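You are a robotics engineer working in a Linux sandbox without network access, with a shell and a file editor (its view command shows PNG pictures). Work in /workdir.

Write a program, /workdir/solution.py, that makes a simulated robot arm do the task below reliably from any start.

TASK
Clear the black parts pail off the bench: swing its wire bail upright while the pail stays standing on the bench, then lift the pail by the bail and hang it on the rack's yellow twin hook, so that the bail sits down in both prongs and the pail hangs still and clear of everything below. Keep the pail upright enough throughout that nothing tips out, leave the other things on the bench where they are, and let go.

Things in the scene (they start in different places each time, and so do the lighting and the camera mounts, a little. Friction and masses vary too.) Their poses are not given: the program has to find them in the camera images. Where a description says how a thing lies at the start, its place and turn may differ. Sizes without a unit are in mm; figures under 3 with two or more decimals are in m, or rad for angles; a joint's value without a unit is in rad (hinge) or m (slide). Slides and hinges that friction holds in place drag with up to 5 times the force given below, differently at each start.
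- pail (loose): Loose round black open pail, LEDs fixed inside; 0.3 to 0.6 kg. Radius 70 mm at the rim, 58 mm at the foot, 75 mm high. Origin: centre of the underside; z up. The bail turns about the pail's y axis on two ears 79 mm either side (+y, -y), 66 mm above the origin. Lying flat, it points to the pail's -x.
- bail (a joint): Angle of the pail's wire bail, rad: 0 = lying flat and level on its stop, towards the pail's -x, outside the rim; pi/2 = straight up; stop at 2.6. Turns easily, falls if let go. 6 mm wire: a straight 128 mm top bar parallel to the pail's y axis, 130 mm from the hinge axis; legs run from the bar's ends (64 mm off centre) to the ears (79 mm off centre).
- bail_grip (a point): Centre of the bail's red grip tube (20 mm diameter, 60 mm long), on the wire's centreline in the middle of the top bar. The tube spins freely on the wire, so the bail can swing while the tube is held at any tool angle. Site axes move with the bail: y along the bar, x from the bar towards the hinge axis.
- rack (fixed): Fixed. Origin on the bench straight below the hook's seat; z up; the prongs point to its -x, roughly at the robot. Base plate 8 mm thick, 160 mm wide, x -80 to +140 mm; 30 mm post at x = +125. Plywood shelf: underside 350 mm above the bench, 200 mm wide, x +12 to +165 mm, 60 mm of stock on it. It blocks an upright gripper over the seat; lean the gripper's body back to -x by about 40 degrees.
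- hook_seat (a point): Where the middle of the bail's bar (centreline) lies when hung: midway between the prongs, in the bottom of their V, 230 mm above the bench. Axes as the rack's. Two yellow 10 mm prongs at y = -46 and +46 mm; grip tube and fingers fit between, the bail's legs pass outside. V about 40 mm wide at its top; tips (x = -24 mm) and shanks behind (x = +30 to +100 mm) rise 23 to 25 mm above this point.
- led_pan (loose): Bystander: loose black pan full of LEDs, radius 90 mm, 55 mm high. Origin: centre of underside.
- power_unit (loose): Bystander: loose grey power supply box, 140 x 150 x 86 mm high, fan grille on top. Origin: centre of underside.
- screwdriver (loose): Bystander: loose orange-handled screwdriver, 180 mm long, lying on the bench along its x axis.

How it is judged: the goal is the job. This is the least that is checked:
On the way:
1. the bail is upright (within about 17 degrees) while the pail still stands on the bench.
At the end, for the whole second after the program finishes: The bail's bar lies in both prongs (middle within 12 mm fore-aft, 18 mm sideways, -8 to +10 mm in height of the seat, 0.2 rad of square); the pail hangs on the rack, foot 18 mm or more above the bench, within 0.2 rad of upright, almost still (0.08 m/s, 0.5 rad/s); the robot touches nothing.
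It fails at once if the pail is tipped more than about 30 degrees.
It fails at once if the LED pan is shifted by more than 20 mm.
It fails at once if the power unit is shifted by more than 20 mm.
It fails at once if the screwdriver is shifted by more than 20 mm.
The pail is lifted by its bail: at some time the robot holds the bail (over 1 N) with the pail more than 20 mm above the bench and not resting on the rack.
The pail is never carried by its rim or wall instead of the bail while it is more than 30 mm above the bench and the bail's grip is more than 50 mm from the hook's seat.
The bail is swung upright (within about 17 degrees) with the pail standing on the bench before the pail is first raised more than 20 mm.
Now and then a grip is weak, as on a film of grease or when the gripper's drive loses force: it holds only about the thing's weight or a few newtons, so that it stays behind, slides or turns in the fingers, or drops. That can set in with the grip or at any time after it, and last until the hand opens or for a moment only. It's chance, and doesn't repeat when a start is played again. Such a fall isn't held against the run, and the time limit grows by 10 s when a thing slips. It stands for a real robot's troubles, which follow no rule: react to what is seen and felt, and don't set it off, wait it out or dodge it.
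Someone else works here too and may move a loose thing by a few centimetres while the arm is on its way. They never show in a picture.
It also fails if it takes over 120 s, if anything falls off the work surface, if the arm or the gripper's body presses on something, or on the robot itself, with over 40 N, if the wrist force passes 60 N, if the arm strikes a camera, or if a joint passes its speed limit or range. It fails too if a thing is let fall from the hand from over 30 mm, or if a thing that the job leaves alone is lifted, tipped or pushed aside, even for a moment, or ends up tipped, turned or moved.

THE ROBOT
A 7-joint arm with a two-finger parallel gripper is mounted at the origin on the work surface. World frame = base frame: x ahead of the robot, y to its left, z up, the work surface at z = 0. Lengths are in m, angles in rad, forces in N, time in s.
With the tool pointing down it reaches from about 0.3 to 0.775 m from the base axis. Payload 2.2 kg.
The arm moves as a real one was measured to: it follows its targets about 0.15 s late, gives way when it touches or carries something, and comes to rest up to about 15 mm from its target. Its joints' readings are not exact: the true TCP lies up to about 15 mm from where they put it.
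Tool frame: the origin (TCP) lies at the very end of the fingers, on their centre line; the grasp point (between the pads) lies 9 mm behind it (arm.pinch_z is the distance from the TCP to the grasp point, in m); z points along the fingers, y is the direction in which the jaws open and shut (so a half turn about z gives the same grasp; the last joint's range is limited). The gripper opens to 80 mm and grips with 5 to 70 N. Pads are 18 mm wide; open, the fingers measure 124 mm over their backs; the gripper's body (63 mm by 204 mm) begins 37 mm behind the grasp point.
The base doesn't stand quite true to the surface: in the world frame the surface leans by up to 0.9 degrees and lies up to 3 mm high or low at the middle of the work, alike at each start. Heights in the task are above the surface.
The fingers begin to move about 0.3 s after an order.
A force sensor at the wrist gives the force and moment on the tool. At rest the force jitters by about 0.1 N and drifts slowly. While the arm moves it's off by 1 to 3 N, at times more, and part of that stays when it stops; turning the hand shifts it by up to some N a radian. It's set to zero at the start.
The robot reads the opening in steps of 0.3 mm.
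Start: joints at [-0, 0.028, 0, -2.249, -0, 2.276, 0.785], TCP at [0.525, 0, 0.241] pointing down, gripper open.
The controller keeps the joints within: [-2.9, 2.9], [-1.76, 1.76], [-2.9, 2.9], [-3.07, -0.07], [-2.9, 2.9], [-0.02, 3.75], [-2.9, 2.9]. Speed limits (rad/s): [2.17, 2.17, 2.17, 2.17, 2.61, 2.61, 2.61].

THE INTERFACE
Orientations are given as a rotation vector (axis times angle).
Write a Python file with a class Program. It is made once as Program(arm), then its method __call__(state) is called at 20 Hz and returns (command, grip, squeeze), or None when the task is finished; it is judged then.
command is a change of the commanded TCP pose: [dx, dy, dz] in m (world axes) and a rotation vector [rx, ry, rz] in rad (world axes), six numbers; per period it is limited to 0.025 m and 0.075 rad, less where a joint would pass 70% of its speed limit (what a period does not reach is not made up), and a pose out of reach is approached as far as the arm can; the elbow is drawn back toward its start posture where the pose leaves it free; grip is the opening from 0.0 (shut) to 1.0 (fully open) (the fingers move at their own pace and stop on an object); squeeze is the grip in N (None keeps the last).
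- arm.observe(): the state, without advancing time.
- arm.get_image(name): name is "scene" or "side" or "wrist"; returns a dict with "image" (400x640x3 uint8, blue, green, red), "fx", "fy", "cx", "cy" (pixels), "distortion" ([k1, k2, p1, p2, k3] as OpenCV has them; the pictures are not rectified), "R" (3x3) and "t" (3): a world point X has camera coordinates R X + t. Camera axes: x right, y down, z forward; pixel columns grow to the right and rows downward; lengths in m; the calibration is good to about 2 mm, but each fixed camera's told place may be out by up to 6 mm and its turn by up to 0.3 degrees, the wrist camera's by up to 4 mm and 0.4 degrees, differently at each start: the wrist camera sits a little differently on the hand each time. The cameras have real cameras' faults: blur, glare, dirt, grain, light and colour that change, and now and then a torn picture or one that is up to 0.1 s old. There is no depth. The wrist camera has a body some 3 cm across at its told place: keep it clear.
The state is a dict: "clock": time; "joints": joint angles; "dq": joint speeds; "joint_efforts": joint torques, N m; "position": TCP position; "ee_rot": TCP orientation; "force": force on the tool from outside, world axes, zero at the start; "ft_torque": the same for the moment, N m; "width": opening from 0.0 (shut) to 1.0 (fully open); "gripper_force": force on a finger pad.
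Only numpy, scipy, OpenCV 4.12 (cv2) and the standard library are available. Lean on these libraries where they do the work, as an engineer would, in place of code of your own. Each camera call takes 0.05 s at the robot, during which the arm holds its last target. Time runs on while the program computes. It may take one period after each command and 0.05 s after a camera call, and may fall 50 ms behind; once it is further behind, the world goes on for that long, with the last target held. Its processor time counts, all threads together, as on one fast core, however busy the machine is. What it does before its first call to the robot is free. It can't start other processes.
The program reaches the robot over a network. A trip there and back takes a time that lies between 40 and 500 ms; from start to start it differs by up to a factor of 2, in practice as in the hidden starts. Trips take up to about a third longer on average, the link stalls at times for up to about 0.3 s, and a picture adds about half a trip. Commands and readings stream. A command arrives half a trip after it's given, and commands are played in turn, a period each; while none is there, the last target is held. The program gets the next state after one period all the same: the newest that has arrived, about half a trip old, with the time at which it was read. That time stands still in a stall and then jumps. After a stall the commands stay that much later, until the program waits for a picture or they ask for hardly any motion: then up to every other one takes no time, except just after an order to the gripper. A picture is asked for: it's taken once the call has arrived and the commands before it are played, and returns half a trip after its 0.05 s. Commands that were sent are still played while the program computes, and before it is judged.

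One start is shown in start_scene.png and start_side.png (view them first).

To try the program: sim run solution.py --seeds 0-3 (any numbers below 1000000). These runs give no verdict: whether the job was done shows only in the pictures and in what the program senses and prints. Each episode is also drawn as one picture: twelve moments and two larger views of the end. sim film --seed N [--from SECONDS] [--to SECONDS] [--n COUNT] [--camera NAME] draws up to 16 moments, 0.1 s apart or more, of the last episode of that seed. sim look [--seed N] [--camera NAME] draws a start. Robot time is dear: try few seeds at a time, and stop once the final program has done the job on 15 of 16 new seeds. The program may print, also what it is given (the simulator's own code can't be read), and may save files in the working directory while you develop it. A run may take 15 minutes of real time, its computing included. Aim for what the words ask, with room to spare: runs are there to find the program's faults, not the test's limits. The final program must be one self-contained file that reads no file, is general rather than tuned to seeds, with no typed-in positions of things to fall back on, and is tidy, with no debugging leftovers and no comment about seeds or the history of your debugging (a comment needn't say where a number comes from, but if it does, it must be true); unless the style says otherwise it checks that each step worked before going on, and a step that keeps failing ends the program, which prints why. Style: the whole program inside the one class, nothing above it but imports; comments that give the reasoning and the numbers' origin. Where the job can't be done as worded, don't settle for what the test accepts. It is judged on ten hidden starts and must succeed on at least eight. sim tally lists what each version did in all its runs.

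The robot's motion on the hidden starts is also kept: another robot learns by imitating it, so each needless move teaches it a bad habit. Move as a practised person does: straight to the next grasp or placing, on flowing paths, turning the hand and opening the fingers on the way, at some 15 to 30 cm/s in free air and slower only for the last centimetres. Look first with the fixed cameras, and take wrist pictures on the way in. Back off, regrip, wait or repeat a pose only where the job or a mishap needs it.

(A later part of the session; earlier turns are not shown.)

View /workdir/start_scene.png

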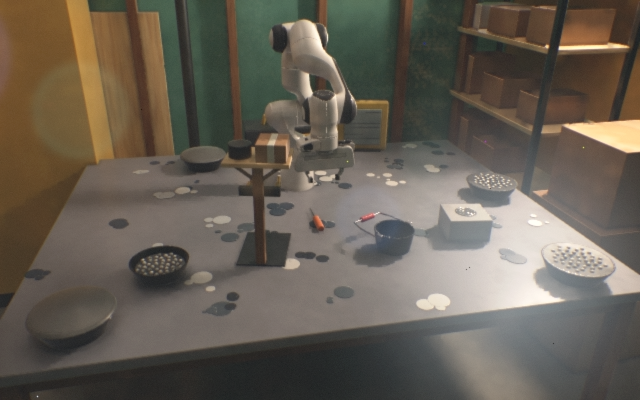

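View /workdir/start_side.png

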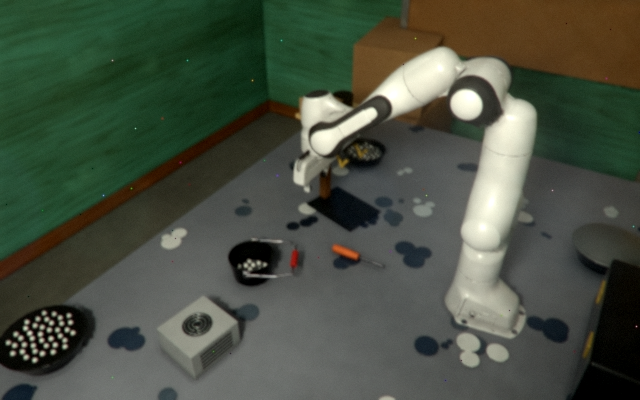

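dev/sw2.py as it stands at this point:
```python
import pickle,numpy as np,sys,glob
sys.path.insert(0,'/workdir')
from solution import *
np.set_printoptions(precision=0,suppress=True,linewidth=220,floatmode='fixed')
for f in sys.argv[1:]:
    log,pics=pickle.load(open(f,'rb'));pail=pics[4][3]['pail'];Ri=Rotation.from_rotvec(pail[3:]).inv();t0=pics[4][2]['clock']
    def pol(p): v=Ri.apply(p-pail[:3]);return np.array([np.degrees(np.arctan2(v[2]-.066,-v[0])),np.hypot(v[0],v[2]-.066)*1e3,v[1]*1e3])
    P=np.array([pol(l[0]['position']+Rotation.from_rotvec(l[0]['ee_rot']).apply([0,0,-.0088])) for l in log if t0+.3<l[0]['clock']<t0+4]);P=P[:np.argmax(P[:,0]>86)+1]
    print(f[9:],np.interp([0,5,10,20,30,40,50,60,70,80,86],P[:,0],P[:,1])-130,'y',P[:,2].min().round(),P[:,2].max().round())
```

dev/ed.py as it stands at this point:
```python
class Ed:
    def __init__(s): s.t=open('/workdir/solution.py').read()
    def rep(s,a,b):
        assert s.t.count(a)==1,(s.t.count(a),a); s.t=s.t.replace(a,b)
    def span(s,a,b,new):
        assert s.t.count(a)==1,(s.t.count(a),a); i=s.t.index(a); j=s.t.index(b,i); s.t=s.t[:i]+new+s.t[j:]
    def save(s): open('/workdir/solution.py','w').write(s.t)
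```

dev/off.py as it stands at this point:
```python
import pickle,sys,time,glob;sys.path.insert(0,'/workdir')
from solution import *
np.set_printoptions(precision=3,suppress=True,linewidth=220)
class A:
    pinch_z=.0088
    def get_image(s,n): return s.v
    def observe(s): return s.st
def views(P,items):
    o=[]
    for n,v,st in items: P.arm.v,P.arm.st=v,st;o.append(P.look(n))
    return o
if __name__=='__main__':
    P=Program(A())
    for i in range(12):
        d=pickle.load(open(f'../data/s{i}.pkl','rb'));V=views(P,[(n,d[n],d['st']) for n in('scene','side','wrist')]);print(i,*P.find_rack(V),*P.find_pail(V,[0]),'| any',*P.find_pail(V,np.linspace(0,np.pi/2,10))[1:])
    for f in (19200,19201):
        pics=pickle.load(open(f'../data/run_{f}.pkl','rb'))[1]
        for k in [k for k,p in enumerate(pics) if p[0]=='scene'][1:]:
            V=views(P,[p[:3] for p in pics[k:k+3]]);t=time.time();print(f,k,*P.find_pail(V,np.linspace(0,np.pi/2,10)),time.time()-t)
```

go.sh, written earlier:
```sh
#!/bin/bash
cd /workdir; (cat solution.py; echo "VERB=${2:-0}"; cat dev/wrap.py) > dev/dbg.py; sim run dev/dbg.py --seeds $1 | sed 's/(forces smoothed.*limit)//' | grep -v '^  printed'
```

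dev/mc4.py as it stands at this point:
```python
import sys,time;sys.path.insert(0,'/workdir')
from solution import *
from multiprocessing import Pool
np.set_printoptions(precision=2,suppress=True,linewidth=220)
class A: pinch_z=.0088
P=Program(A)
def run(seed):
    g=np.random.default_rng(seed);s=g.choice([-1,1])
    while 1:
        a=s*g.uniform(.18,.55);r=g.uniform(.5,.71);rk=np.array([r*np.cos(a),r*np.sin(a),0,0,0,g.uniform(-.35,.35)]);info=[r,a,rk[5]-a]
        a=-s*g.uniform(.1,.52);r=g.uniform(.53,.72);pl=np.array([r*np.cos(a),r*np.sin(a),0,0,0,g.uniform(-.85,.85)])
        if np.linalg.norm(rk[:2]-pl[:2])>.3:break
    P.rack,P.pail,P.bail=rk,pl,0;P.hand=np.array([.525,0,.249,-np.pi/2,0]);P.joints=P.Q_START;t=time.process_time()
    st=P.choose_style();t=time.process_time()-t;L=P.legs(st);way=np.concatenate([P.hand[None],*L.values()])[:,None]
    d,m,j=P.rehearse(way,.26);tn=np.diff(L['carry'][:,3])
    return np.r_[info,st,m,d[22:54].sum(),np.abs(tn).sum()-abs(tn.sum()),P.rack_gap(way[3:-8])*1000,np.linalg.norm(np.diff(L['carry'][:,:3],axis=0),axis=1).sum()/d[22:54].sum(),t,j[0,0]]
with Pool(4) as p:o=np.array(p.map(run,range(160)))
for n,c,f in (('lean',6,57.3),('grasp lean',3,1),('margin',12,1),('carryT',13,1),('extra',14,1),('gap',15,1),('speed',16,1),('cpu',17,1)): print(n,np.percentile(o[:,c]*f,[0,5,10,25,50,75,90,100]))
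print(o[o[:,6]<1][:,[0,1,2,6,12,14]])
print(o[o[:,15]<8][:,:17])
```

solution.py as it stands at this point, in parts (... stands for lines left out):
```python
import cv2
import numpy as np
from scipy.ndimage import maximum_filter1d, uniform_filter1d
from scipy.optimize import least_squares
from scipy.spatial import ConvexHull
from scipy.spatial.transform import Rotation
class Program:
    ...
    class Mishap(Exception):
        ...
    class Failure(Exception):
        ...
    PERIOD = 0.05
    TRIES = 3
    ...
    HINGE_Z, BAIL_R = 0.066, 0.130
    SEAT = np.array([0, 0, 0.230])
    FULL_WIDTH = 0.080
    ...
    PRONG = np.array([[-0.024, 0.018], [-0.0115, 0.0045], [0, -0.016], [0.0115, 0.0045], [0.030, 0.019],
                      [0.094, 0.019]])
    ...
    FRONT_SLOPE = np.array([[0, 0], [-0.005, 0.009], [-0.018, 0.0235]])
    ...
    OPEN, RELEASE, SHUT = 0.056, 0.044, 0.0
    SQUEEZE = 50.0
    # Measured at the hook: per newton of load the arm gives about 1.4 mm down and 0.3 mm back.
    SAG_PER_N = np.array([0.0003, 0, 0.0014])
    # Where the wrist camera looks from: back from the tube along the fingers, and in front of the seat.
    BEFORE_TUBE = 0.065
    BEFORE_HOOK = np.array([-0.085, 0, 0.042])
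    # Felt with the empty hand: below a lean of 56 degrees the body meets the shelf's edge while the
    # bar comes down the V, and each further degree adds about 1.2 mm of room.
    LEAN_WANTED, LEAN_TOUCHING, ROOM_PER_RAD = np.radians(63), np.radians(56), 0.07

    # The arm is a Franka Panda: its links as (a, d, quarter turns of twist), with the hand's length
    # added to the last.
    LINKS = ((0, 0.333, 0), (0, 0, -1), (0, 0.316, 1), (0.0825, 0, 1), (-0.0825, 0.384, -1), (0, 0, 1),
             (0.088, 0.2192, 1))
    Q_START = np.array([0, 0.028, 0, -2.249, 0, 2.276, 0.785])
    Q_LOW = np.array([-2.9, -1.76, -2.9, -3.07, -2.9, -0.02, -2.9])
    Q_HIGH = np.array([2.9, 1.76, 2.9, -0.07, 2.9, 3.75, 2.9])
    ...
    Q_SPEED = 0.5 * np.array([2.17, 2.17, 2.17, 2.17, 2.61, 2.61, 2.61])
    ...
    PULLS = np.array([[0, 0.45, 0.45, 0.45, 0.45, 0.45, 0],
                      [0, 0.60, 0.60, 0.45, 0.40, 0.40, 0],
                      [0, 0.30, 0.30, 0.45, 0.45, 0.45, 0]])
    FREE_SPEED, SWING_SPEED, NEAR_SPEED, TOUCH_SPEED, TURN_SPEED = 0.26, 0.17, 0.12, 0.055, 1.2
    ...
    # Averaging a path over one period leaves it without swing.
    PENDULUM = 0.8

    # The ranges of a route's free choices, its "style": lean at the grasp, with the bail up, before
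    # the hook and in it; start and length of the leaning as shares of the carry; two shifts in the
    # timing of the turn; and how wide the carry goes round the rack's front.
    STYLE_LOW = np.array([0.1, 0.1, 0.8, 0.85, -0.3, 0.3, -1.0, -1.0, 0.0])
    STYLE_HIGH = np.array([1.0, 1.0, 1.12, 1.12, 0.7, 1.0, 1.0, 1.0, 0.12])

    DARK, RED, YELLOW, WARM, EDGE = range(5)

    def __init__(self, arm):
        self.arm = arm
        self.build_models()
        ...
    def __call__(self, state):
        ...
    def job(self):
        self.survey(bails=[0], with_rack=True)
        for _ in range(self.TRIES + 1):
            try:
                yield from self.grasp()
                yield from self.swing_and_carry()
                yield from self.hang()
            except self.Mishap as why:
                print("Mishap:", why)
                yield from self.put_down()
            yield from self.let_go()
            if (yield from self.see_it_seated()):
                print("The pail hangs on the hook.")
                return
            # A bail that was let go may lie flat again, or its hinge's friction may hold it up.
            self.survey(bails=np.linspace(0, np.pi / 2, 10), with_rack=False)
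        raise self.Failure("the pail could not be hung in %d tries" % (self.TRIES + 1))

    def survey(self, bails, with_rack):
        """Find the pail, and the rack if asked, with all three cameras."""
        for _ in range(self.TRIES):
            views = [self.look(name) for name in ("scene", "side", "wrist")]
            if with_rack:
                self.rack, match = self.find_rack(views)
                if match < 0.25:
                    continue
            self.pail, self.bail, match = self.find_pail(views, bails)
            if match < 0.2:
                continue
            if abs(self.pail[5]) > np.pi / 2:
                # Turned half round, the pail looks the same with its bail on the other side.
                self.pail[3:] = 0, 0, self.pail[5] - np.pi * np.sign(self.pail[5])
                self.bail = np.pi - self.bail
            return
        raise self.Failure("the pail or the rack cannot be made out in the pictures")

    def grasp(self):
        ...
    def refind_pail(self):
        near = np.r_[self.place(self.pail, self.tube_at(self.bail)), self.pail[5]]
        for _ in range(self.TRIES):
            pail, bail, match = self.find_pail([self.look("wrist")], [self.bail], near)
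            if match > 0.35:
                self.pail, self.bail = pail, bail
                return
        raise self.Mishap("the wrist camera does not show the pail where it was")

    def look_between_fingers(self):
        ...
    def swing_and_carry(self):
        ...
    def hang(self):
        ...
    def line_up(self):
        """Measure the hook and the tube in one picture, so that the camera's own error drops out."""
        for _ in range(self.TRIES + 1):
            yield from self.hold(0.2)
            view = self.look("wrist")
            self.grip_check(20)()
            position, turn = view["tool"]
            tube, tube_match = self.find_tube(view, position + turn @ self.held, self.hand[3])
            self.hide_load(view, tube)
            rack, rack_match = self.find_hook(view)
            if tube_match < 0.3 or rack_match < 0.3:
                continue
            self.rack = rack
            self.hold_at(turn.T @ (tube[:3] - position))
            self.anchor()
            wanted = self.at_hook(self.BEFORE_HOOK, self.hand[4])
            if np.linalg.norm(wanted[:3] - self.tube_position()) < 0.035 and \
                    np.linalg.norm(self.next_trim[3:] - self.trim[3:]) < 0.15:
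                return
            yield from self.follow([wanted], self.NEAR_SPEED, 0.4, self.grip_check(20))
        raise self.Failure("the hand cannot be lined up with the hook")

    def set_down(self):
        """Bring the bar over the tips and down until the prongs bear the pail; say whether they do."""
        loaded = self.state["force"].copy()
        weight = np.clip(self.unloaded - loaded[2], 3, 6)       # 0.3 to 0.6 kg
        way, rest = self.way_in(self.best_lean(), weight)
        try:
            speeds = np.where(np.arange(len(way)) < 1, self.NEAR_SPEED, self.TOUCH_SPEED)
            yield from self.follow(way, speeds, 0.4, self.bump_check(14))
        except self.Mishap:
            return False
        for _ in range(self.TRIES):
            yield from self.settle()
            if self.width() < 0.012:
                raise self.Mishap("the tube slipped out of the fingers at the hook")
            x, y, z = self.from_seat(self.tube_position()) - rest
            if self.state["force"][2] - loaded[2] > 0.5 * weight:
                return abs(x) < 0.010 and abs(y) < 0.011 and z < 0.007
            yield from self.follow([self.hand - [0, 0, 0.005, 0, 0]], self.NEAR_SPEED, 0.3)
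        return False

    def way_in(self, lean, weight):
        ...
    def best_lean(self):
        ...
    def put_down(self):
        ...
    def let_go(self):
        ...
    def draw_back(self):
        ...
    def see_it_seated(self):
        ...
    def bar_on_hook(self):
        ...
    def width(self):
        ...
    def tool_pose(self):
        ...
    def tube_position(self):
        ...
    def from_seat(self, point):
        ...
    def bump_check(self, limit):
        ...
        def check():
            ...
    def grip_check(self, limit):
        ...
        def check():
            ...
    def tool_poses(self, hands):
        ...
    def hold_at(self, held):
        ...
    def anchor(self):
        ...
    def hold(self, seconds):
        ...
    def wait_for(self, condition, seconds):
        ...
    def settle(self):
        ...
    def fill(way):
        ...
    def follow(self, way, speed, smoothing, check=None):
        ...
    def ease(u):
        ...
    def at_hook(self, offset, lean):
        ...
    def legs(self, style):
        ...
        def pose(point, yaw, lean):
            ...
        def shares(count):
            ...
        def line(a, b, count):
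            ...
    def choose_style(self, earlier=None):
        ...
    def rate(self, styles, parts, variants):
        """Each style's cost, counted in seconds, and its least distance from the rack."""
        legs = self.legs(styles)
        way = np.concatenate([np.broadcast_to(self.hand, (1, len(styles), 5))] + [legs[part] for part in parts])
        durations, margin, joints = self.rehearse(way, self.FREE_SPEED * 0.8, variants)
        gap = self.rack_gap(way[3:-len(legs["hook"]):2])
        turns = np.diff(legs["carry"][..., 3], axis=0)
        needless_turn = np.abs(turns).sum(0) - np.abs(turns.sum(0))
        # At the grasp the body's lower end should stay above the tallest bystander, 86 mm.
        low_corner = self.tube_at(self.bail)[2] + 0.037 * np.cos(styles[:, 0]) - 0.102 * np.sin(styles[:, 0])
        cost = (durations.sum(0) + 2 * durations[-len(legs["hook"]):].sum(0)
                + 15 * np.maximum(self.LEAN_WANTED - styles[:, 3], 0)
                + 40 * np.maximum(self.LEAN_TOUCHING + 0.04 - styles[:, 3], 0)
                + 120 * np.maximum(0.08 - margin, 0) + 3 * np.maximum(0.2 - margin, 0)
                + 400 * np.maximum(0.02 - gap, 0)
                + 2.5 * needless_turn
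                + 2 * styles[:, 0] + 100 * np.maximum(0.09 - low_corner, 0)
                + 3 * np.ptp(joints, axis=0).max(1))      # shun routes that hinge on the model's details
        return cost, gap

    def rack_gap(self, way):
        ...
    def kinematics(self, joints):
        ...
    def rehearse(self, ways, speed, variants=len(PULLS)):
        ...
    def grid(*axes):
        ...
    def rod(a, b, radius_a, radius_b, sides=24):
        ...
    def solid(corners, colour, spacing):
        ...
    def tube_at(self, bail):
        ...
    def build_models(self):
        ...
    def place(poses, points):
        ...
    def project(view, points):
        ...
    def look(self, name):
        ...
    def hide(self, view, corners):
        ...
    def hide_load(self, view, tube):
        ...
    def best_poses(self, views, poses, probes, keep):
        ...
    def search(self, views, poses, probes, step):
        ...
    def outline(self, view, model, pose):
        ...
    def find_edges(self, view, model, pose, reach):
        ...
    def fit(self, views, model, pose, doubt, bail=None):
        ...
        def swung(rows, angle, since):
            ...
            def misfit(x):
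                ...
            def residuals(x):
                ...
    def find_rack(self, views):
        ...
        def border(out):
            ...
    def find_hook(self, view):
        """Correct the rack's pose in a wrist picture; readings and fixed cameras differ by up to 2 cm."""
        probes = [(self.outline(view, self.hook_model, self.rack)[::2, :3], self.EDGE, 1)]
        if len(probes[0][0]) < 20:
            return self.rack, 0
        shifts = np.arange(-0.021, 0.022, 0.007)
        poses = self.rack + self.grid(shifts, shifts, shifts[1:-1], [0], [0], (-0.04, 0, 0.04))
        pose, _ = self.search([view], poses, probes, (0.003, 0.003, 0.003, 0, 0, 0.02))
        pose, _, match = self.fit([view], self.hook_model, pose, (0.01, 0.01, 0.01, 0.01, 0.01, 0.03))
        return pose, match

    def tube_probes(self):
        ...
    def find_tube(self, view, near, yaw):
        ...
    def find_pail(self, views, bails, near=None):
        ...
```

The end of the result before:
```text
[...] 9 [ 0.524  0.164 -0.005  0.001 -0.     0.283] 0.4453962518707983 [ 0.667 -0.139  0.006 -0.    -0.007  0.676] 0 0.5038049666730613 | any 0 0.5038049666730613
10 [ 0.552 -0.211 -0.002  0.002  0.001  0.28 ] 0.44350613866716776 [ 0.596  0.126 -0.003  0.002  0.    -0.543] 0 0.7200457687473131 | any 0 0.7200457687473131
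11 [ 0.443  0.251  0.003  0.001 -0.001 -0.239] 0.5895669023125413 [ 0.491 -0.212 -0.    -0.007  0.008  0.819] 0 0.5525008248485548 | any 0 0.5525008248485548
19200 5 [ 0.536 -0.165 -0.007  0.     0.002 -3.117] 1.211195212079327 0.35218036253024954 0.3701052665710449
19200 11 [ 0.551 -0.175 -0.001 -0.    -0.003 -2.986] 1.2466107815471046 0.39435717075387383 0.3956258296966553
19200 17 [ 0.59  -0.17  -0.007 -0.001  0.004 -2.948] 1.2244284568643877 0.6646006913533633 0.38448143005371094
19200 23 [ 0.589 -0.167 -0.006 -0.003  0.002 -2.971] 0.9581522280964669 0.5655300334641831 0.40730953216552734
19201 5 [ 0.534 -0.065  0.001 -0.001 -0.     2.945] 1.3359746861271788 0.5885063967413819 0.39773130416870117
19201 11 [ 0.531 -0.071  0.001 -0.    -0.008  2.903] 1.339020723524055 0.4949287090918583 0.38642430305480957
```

```bash
cd /workdir/dev; ./go.sh 1,13 0 0.05; ./go.sh 14,15 0 0.25
```

```text
seed 1: ran (33.02 s, 1.72 s of it while the program computed)
  peaks : {'wrist_N': 8.71, 'joint_speed': 0.52}
    7.2 style [ 0.1    0.567  0.967  1.12   0.541  0.806 -0.532 -0.097  0.108] cpu 0.14 rack [ 0.619  0.33  -0.069] pail [ 0.58  -0.294  0.437]
    drop ordered 10.15
    Mishap: the tube slipped out of the fingers
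    14.2 bar None rack 0.62 pail 0.52 pail 0.69 tube 0.89
    15.7 bail 1.3962634015954636 1.5084798829498798
    18.9 bail 1.6331127706399133 1.5629724830429919
    20.8 style [ 0.1    0.253  0.835  1.101  0.651  0.513 -0.003 -0.139  0.046] cpu 0.14 rack [ 0.619  0.33  -0.069] pail [ 0.589 -0.181  0.145]
    26.1 swing r 136..136 Fz 0.0..0.0 W -4.7 lift at 86 deg; qerr 0.12
    26.1 lined [-89.896   5.184  28.971] held [  2.632  -2.505 -12.946] q [ 0.36   0.155  0.231 -2.185 -1.534  2.645  1.137] F [-0.027  0.457 -4.448]
    29.0 down True [ 3.678 -1.864 -0.758] crest [-22.821  -2.712  40.306] lean 63.8/63.0 dF [ 3.291 -0.668  3.197] maxFxy 3.8
    31.5 bar [ 0.301 -1.242 -1.061] pail 0.63 pail 0.61 tube 0.86 tube 0.88 hook 0.87 tube 0.92 hook 0.85
    The pail hangs on the hook.
    margin 0.32 file 23036
seed 13: ran (30.18 s, 1.77 s of it while the program computed)
  peaks : {'wrist_N': 7.14, 'joint_speed': 0.54}; upsets: ['pail was moved 32 mm at 2.7 s']
    5.9 style [ 0.1    0.341  0.804  1.12   0.26   0.673 -0.077  0.36   0.12 ] cpu 0.14 rack [ 0.523  0.306 -0.357] pail [ 0.579 -0.175 -0.325]
    drop ordered 8.8917
    Mishap: the tube slipped out of the fingers
    12.6 bar None rack 0.58 pail 0.52 pail 0.84 tube 0.95
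    14.0 bail 1.3962634015954636 1.3752774641590586
    17.1 bail 1.7663151894307345 1.740295621202584
    18.8 style [ 0.1    0.248  0.95   1.097 -0.001  0.982 -0.192  0.329  0.091] cpu 0.14 rack [ 0.523  0.306 -0.357] pail [ 0.53  -0.071 -0.079]
    23.7 swing r 130..130 Fz 0.0..0.0 W -6.4 lift at 94 deg; qerr 0.07
    23.7 lined [-80.941  -2.044  30.978] held [-3.004  3.855 -7.263] q [-0.803 -0.788  1.56  -2.455 -0.25   2.84   0.692] F [-0.07  -0.187 -6.056]
    26.4 down True [ 0.336 -3.258 -0.707] crest [-23.283  -4.283  39.56 ] lean 63.2/63.0 dF [-1.136 -1.68   6.827] maxFxy 2.6
    28.7 bar [-0.12  -1.21  -0.178] pail 0.60 pail 0.90 tube 0.86 tube 0.80 hook 0.86 tube 0.91 hook 0.77
    The pail hangs on the hook.
    margin 0.22 file 23038
seed 1 drawn, picture: /workdir/pics/film_33_1.png
seed 13 drawn, picture: /workdir/pics/film_33_13.png
2 run
seed 14: ran (31.79 s, 1.84 s of it while the program computed)
  peaks : {'wrist_N': 11.06, 'joint_speed': 0.53}
    7.3 style [ 0.1    0.659  1.114  0.992  0.553  0.953  0.071 -0.931  0.089] cpu 0.14 rack [0.608 0.221 0.341] pail [ 0.528 -0.227  0.599]
    drop ordered 11.2583
    Mishap: the tube slipped out of the fingers
    14.8 bar None rack 0.62 pail 0.67 pail 0.72 tube 0.86
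    16.1 bail 0.5235987755982988 0.5564428157403664
    19.2 bail 2.5851498378494266 2.575054072366013
    21.0 style [ 0.711  0.236  0.874  1.117 -0.236  0.88  -0.116  0.009  0.018] cpu 0.14 rack [0.608 0.221 0.341] pail [0.494 0.047 0.42 ]
    25.1 swing r 131..131 Fz 0.0..0.0 W -5.7 lift at 93 deg; qerr 0.03
    25.1 lined [-84.777   7.144  40.037] held [-1.094  1.946 -9.362] q [-1.13  -0.586  1.557 -2.391  2.161  2.758 -2.461] F [-0.139 -0.091 -5.283]
    27.8 down True [-0.373 -0.678 -0.363] crest [-23.86   -0.548  39.619] lean 63.0/63.0 dF [-9.336 -0.967 11.229] maxFxy 8.3
    30.3 bar [-0.189 -0.842 -0.932] pail 0.82 pail 0.90 tube 0.61 tube 0.80 hook 0.88 tube 0.97 hook 0.85
    The pail hangs on the hook.
    margin 0.18 file 25157
seed 15: ran (34.25 s, 2.03 s of it while the program computed)
  peaks : {'wrist_N': 7.54, 'joint_speed': 0.54}
    7.3 style [0.1   0.711 0.873 1.062 0.355 0.959 0.703 0.022 0.12 ] cpu 0.14 rack [ 0.53  -0.184 -0.057] pail [ 0.675  0.208 -0.782]
    drop ordered 10.8833
    Mishap: the tube slipped out of the fingers
    16.7 bar None rack 0.44 pail 0.61 pail 0.82 tube 0.95 tube 0.20 hook 0.83 tube 0.05 hook 0.86 tube 0.05 hook 0.86
    18.7 bail 1.3962634015954636 1.4553191482906258
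    21.6 bail 1.6862735052991673 1.6454451146012754
    23.5 style [ 0.744  0.533  0.992  1.12   0.163  0.819 -0.218 -0.016  0.083] cpu 0.13 rack [ 0.53  -0.184 -0.057] pail [ 0.49  -0.029  0.046]
    27.2 swing r 128..128 Fz 0.0..0.0 W -7.0 lift at 91 deg; qerr 0.08
    27.2 lined [-84.862  -3.712  36.424] held [ 0.034 -2.098 -7.568] q [ 0.837 -0.992 -1.543 -2.606 -2.3    2.855  0.435] F [-0.295 -0.135 -5.912]
    30.0 down True [ 1.941  0.523 -0.746] crest [-22.022   1.313  39.141] lean 63.4/63.0 dF [ 1.74  -0.105  5.655] maxFxy 4.8
    32.7 bar [-0.251  1.268 -0.492] pail 0.72 pail 0.70 tube 0.84 tube 0.89 hook 0.86 tube 0.95 hook 0.84
    The pail hangs on the hook.
    margin 0.26 file 25158
seed 14 drawn, picture: /workdir/pics/film_35_14.png
seed 15 drawn, picture: /workdir/pics/film_35_15.png
2 run
```

```bash
cd /workdir/dev; ./go.sh 9; sim film --seed 9 --from 15.5 --to 19 --n 16 --camera wrist; cd ..; (cat solution.py; echo "VERB=0;DROP=0"; cat dev/wrap.py; cat <<'E'
Mid=Program
class Program(Mid):
    a=b=0
    def bar_on_hook(s):
        r=super().bar_on_hook(); s.a+=1
        return r+[-.015,0,.02] if s.a==1 else r
    def set_down(s):
        s.b+=1; keep=s.rack.copy()
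        if s.b==1: s.rack=s.rack+[0,.018,0,0,0,0]
        r=yield from super().set_down(); s.rack=keep; return r
E
) > dev/inj.py; sim run dev/inj.py --seeds 7
```

```text
seed 9: ran (19.54 s, 0.99 s of it while the program computed)
  peaks : {'wrist_N': 7.11, 'joint_speed': 0.51}; upsets: ['pail was moved 22 mm at 4.0 s']
    7.2 style [ 0.144  0.724  1.013  1.03   0.7    0.9    0.436 -1.     0.12 ] cpu 0.14 rack [0.524 0.164 0.283] pail [ 0.635 -0.155  0.728]
    12.9 swing r 122..128 Fz -2.6..2.1 W -5.7 lift at 93 deg; qerr 0.06
    12.9 lined [-83.446  11.194  30.896] held [-3.686  3.63  -7.54 ] q [-0.746 -0.686  1.243 -2.69   2.479  2.735 -2.676] F [-0.35  -0.021 -5.917]
    15.6 down True [0.823 1.578 0.333] crest [-22.991  -0.341  39.236] lean 59.7/58.4 dF [4.343 1.646 4.329] maxFxy 4.9
    18.0 bar [ 0.32   2.677 -0.747] rack 0.45 pail 0.50 pail 0.77 tube 0.94 tube 0.88 hook 0.87 tube 0.92 hook 0.81
    The pail hangs on the hook.
    margin 0.16 file 27782
seed 9 drawn, picture: /workdir/pics/film_36_9.png
1 run
picture: /workdir/dev/pics/part_0_9.png
seed 7: ran (27.42 s, 1.06 s of it while the program computed)
  peaks (forces smoothed over 0.04 s; joint_speed as a share of its limit): {'wrist_N': 16.44, 'joint_speed': 0.52}
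  printed:
    6.2 style [ 0.1    0.53   0.957  1.111  0.052  0.992 -0.291 -0.232  0.041] cpu 0.13 rack [0.602 0.262 0.218] pail [ 0.561 -0.061 -0.193]
    12.2 swing r 123..132 Fz -3.1..2.1 W -4.9 lift at 92 deg; qerr 0.11
    12.2 lined [-88.639  -5.942  33.012] held [ 1.099  0.728 -5.163] q [ 0.261  0.023  0.102 -2.287 -2.314  2.986  1.607] F [-0.486  0.013 -4.365]
    14.5 down False [-1.323  0.288 13.594] crest [-22.597  -0.231  39.992] lean 63.4/63.0 dF [-12.288  -7.634  17.787] maxFxy 2.7
    The bar did not go into the V: lifting it out again.
    16.7 lined [-79.547   2.73   37.333] held [ 0.643  0.22  -4.869] q [ 0.171  0.001  0.226 -2.32  -2.587  2.846  1.908] F [-0.092  0.175 -4.424]
    19.5 down True [-1.123 -1.803  3.967] crest [-23.77   -1.296  39.666] lean 64.9/63.0 dF [5.243 1.411 3.243] maxFxy 5.2
    21.9 bar [-0.023  0.04  -0.438] rack 0.61 pail 0.63 pail 0.87 tube 0.98 tube 0.79 hook 0.87 tube 0.69 hook 0.86 tube 0.95 hook 0.85
    The bar rests at [-0.015  0.     0.02 ] from the seat: pushing it home.
    25.9 bar [-0.09  0.26 -0.6 ] tube 0.95 hook 0.86
    The pail hangs on the hook.
    margin 0.25 file 29174
seed 7 drawn, picture: /workdir/pics/film_37_7.png
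1 run
```

View /workdir/dev/pics/part_0_9.png

```bash
cd /workdir; cat > dev/prof.py <<'E'
import pickle,numpy as np,sys,cv2
from scipy.spatial.transform import Rotation as Ro
im=np.full((220*len(sys.argv[1:]),1400,3),255,np.uint8)
for k,f in enumerate(sys.argv[1:]):
    log,_=pickle.load(open(f'data/run_{f}.pkl','rb'));t=np.array([l[0]['clock'] for l in log]);t,i=np.unique(t,return_index=True)
    p=np.array([log[j][0]['position'] for j in i]);R=Ro.from_rotvec([log[j][0]['ee_rot'] for j in i]);v=np.linalg.norm(np.diff(p,axis=0),axis=1)/np.diff(t);w=(R[1:]*R[:-1].inv()).magnitude()/np.diff(t)
    F=np.array([log[j][0]['force'][2] for j in i])[1:];y0=220*k+200
    for s in (0,.1,.2,.3):cv2.line(im,(0,int(y0-s*550)),(1400,int(y0-s*550)),(220,220,220))
    for s in range(22):cv2.line(im,(s*70,y0),(s*70,y0+8),(0,0,0))
    for val,c in ((v*550,(0,0,0)),(w*100,(255,0,0)),(F*8+110,(0,0,255))):cv2.polylines(im,[np.c_[t[1:]*70,y0-val].astype(np.int32)],False,c)
cv2.imwrite('pics/z.png',im)
E
python3 dev/prof.py 27782 15604 15608 15610; python3 dev/sw2.py data/run_156*.pkl data/run_27782.pkl
```

View /workdir/pics/z.png

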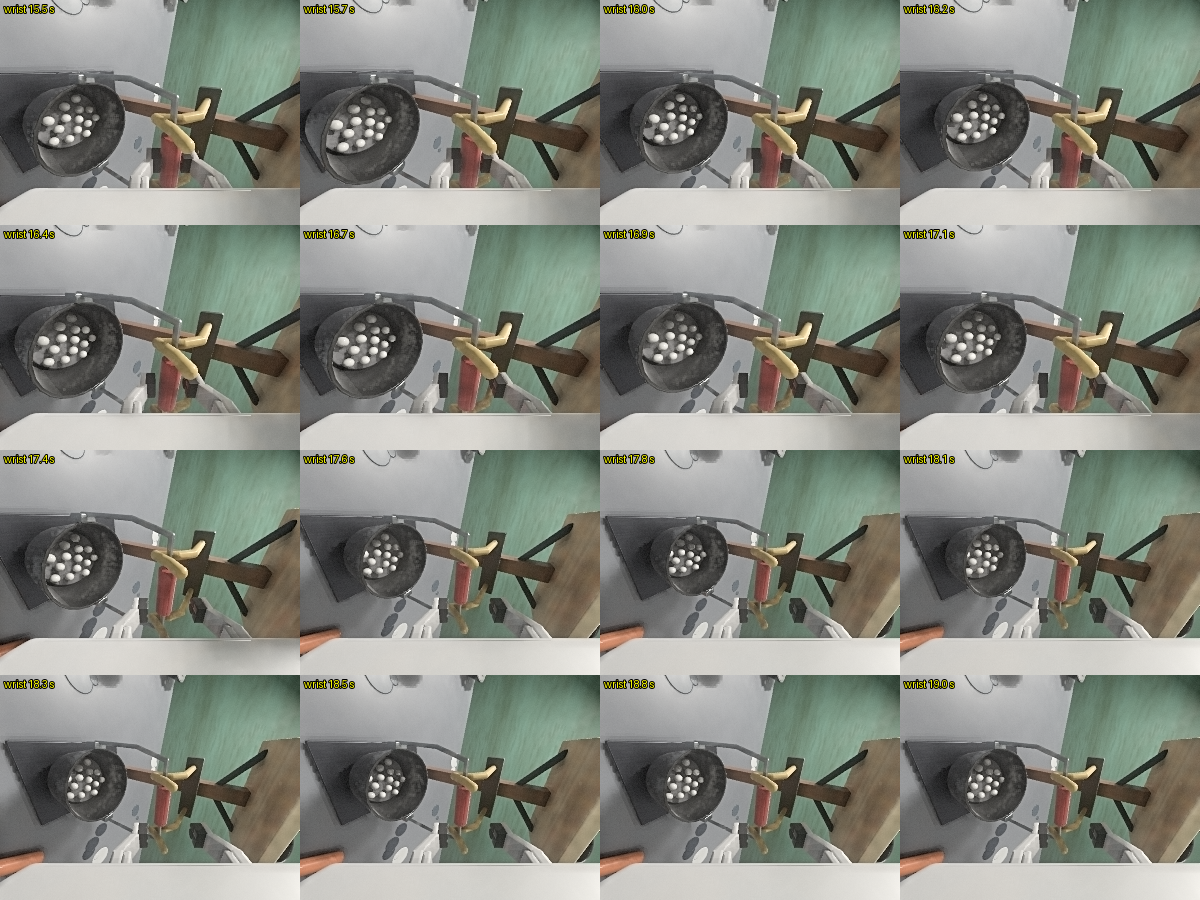

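```text
15604.pkl [ 2. -4. -6. -5. -2. -0.  0.  2.  2.  1. -0.] y -5.0 0.0
15606.pkl [ 3. -2. -4. -5. -4. -1. -1.  1.  2.  2.  2.] y -3.0 -1.0
15608.pkl [-1. -3. -4. -4. -3. -3. -4. -4. -3. -1.  0.] y -1.0 4.0
15610.pkl [ 3. -3. -4. -5. -4. -2. -1.  1.  1.  1.  1.] y -3.0 0.0
27782.pkl [ 1. -3. -4. -4. -4. -4. -4. -5. -3. -1. -0.] y -2.0 3.0
```

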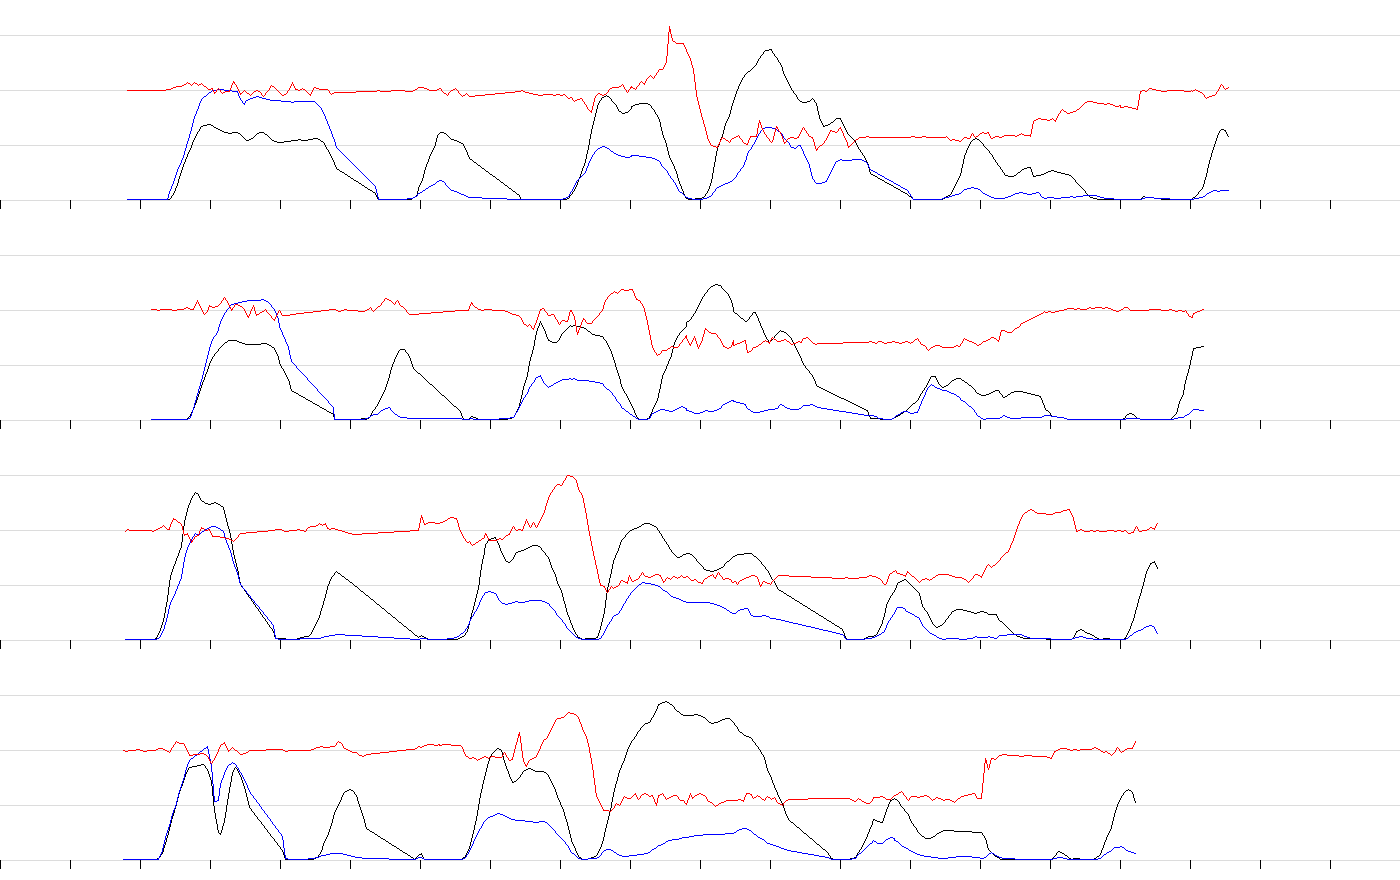

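```bash
cd /workdir/dev; rm -rf pics; python3 - <<'E'
from ed import Ed
e=Ed()
e.rep("1.0, 1.0, 1.0, 0.12])","1.0, 1.0, 1.0, 0.2])")
e.rep("yield from self.follow(way, speeds, 0.4,","yield from self.follow(way, speeds, 0.55,")
e.rep('''        for _ in range(self.TRIES):
            pail, bail, match = self.find_pail([self.look("wrist")], [self.bail], near)
            if match > 0.35:''','''        for enough in self.MATCHES:
            pail, bail, match = self.find_pail([self.look("wrist")], [self.bail], near)
            if match > enough:''')
e.rep('''        for _ in range(self.TRIES + 1):
            yield from self.hold(0.2)''','''        for enough in self.MATCHES:
            yield from self.hold(0.2)''')
e.rep('''            if tube_match < 0.3 or rack_match < 0.3:
                continue
            self.rack = rack
            self.hold_at''','''            if min(tube_match, rack_match) < enough:
                continue
            self.rack = rack
            self.hold_at''')
e.rep("    TRIES = 3\n","""    TRIES = 3
    # Good wrist pictures match 0.6 to 0.95 of an outline. A poorer one may be torn or glaring and is
    # taken again, asking for less each time in case the light is simply bad.
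    MATCHES = (0.55, 0.45, 0.35, 0.3)
""")
e.rep("    # Felt with the empty hand: below a lean of 56 degrees the body meets the shelf's edge while the\n    # bar comes down the V, and each further degree adds about 1.2 mm of room.","    # From feeling for the shelf with the empty hand: below a lean of 56 degrees the body would meet\n    # its edge while the bar comes down the V, and each further degree adds about 1.2 mm of room.")
e.rep("self.rehearse(way, self.FREE_SPEED * 0.8, variants)","self.rehearse(way, self.SWING_SPEED, variants)     # about the mean speed")
e.rep("+ 400 * np.maximum(0.02 - gap, 0)","+ 400 * np.maximum(0.025 - gap, 0)")
e.save()
E
OMP_NUM_THREADS=1 python3 mc4.py; cat > off2.py <<'E'
from off import *
P=Program(A());g=np.random.default_rng(0)
for f in sorted(glob.glob('../data/run_*.pkl')):
    pics=pickle.load(open(f,'rb'))[1];ks=[i for i,p in enumerate(pics) if any(x[0]=='hook' for x in p[3]['fits'])]
    if not ks: continue
    P.mount=None;views(P,[pics[2][:3]]);p=pics[ks[0]];ft={x[0]:x for x in p[3]['fits']};v=views(P,[p[:3]])[0];P.hide_load(v,ft['tube'][2]);true=ft['hook'][2];o=[]
    for _ in range(10):
        P.rack=p[3]['rack']+g.uniform(-1,1,6)*[.012,.012,.008,0,0,.04];r,m=P.find_hook(v);o.append((np.linalg.norm(P.place(r,P.SEAT)-P.place(true,P.SEAT))*1e3,m))
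    o=np.array(o);print(f[8:],'prior err',((P.place(p[3]['rack'],P.SEAT)-P.place(true,P.SEAT))*1e3).round(),'%.2f'%(p[3]['rack'][5]-true[5]),o[:,0].round(1),o[:,1].min().round(2))
E
OMP_NUM_THREADS=1 python3 off2.py
```

```text
run_15604.pkl prior err [-0. -5.  2.] 0.00 [0.1 0.1 0.1 0.1 0.  0.1 0.1 0.1 0.1 0.1] 0.88
run_15606.pkl prior err [-3. 14. -6.] 0.00 [0.  0.1 0.1 0.1 0.1 0.  0.  0.1 0.  0. ] 0.85
run_15608.pkl prior err [6. 5. 6.] 0.05 [0.1 0.1 0.  0.1 0.1 0.2 0.1 0.1 0.1 0.1] 0.85
run_15610.pkl prior err [  2.   1. -17.] 0.01 [49.8  1.7  0.1  0.2  0.2  6.8  0.1  0.2  0.1  5.8] 0.45
run_19201.pkl prior err [  1.   1. -13.] 0.00 [0.1 2.7 0.1 0.2 0.2 0.3 0.2 0.1 0.  0.1] 0.84
run_23036.pkl prior err [  1.   7. -13.] 0.01 [3.7 0.1 0.1 0.1 0.1 0.1 0.1 0.1 0.1 0.1] 0.85
run_23038.pkl prior err [  2.   0. -13.] 0.00 [0.2 0.2 0.  3.3 0.1 0.3 0.6 0.1 0.1 0.1] 0.82
run_25157.pkl prior err [-2.  7. -3.] -0.00 [0.1 0.2 0.1 0.1 0.2 0.1 0.1 0.2 0.1 0.1] 0.86
run_25158.pkl prior err [1. 2. 0.] 0.08 [0.2 0.2 0.4 0.5 0.9 0.5 0.1 0.3 0.4 0.3] 0.81
run_27782.pkl prior err [ -6.  13. -13.] -0.01 [0.  0.1 0.1 0.  0.1 0.1 0.1 0.  0.  0.1] 0.86
run_29174.pkl prior err [-4. 13. -7.] 0.00 [0.3 0.1 0.2 0.2 0.1 0.1 0.3 1.5 0.1 0.3] 0.85
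run_8555.pkl prior err [-5.  0.  3.] 0.03 [0.1 0.2 0.1 0.1 0.2 0.4 0.1 0.4 0.  0.4] 0.86
run_8557.pkl prior err [ 4.  3. -6.] 0.00 [0.2 0.1 0.1 0.3 0.1 0.1 0.1 0.  0.1 0.1] 0.86
run_8561.pkl prior err [ 2. 13.  2.] 0.02 [0.  0.1 0.1 0.1 0.  0.1 0.1 0.3 0.1 0. ] 0.82
run_8564.pkl prior err [-4.  3.  9.] 0.00 [0.  0.2 0.2 0.1 0.1 0.1 0.1 0.2 0.1 0.2] 0.86
run_9356.pkl prior err [  5.  -5. -15.] 0.01 [0.2 2.3 0.1 2.4 0.1 0.3 0.1 0.  0.1 2.4] 0.82
run_9359.pkl prior err [ 1. -9.  4.] -0.00 [0.1 2.8 2.9 0.  3.  0.  0.1 0.1 0.1 0. ] 0.81
run_9408.pkl prior err [-3. -2.  5.] 0.03 [1.1 0.2 1.1 1.1 1.  1.1 1.1 0.2 1.1 0.4] 0.83
run_9411.pkl prior err [ 1. -8. -4.] 0.02 [0.  0.  0.  0.1 0.  0.1 0.1 0.  0.1 0. ] 0.83
multiprocessing.pool.RemoteTraceback: 
"""
Traceback (most recent call last):
  File "/workdir/dev/mc4.py", line 14, in run
    st=P.choose_style();t=time.process_time()-t;L=P.legs(st);way=np.concatenate([P.hand[None],*L.values()])[:,None]
  File "/workdir/solution.py", line 526, in choose_style
    raise self.Failure("the pail stands too close to the rack to be taken by its bail")
solution.Program.Failure: the pail stands too close to the rack to be taken by its bail
"""

The above exception was the direct cause of the following exception:

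Traceback (most recent call last):
  File "/workdir/dev/mc4.py", line 17, in <module>
    with Pool(4) as p:o=np.array(p.map(run,range(160)))
                                 ~~~~~^^^^^^^^^^^^^^^^
solution.Program.Failure: the pail stands too close to the rack to be taken by its bail
```

```bash
cd /workdir/dev; python3 - <<'E'
from ed import Ed
e=Ed()
e.rep("shifts = np.arange(-0.021, 0.022, 0.007)","shifts = np.arange(-0.028, 0.029, 0.007)")
e.save()
s=open('mc4.py').read()
s=s.replace("    st=P.choose_style();","    try: st=P.choose_style()\n    except P.Failure: print('FAIL',rk,pl); st=P.STYLE_LOW\n    ").replace("    return np.r_[info","    G=np.array([P.rack_gap(way[i:i+1])[0] for i in range(3,len(way)-8)])\n    if G.min()<.012: print(rk[[0,1,5]],pl[[0,1,5]],'at',G.argmin()+3,'%.0f'%(G.min()*1e3),P.from_seat(way[G.argmin()+3,0,:3]),way[G.argmin()+3,0,3:]-[rk[5],0],st[-1].round(2))\n    return np.r_[info").replace("print(o[o[:,15]<8][:,:17])","")
open('mc4.py','w').write(s)
E
OMP_NUM_THREADS=1 python3 mc4.py; OMP_NUM_THREADS=1 python3 off2.py | cut -c1-130 | egrep '15610|19201|9356|9359'
```

```text
[ 0.55  0.12 -0.07] [ 0.56 -0.25 -0.83] at 3 10 [-0.03 -0.16 -0.02] [-1.28  0.03] 0.04
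FAIL [ 0.5  -0.1   0.    0.    0.    0.34] [0.57 0.28 0.   0.   0.   0.8 ]
[ 0.5  -0.1   0.34] [0.57 0.28 0.8 ] at 47 -40 [0.01 0.11 0.05] [-0.47  0.1 ] 0.0
[ 0.44 -0.26  0.34] [0.54 0.08 0.54] at 44 8 [-0.02  0.14  0.05] [0.01 0.67] 0.2
lean [48.7  59.38 61.04 62.79 63.27 63.96 64.18 64.18]
grasp lean [0.1  0.1  0.1  0.1  0.1  0.1  0.12 0.43]
margin [-0.26  0.07  0.08  0.11  0.19  0.26  0.38  0.65]
carryT [1.75 2.01 2.07 2.3  2.52 2.78 3.13 4.78]
extra [0.   0.   0.   0.   0.   0.06 0.2  1.02]
gap [-40.    17.16  23.06  26.92  42.76  42.76  42.77  42.77]
speed [0.11 0.13 0.16 0.19 0.21 0.23 0.23 0.25]
cpu [0.43 0.43 0.44 0.44 0.46 0.47 0.48 0.53]
[[ 0.51 -0.19  0.53  0.85  0.21  1.02]
 [ 0.67 -0.49  0.15  0.97  0.06  0.  ]
 [ 0.56  0.26  0.03  0.91 -0.    0.49]
 [ 0.69  0.27  0.01  0.98  0.09  0.06]]
run_15610.pkl prior err [  2.   1. -17.] 0.01 [0.1 1.7 0.1 0.1 0.2 0.2 0.1 0.2 0.1 0.1] 0.79
run_19201.pkl prior err [  1.   1. -13.] 0.00 [0.1 0.1 0.1 0.2 0.2 0.3 0.2 0.1 0.  0.1] 0.84
run_9356.pkl prior err [  5.  -5. -15.] 0.01 [0.2 0.1 0.1 0.1 0.1 0.3 0.1 0.  0.1 0.2] 0.82
run_9359.pkl prior err [ 1. -9.  4.] -0.00 [0.1 2.8 2.9 0.  3.  0.  0.1 0.1 0.1 0. ] 0.81
```

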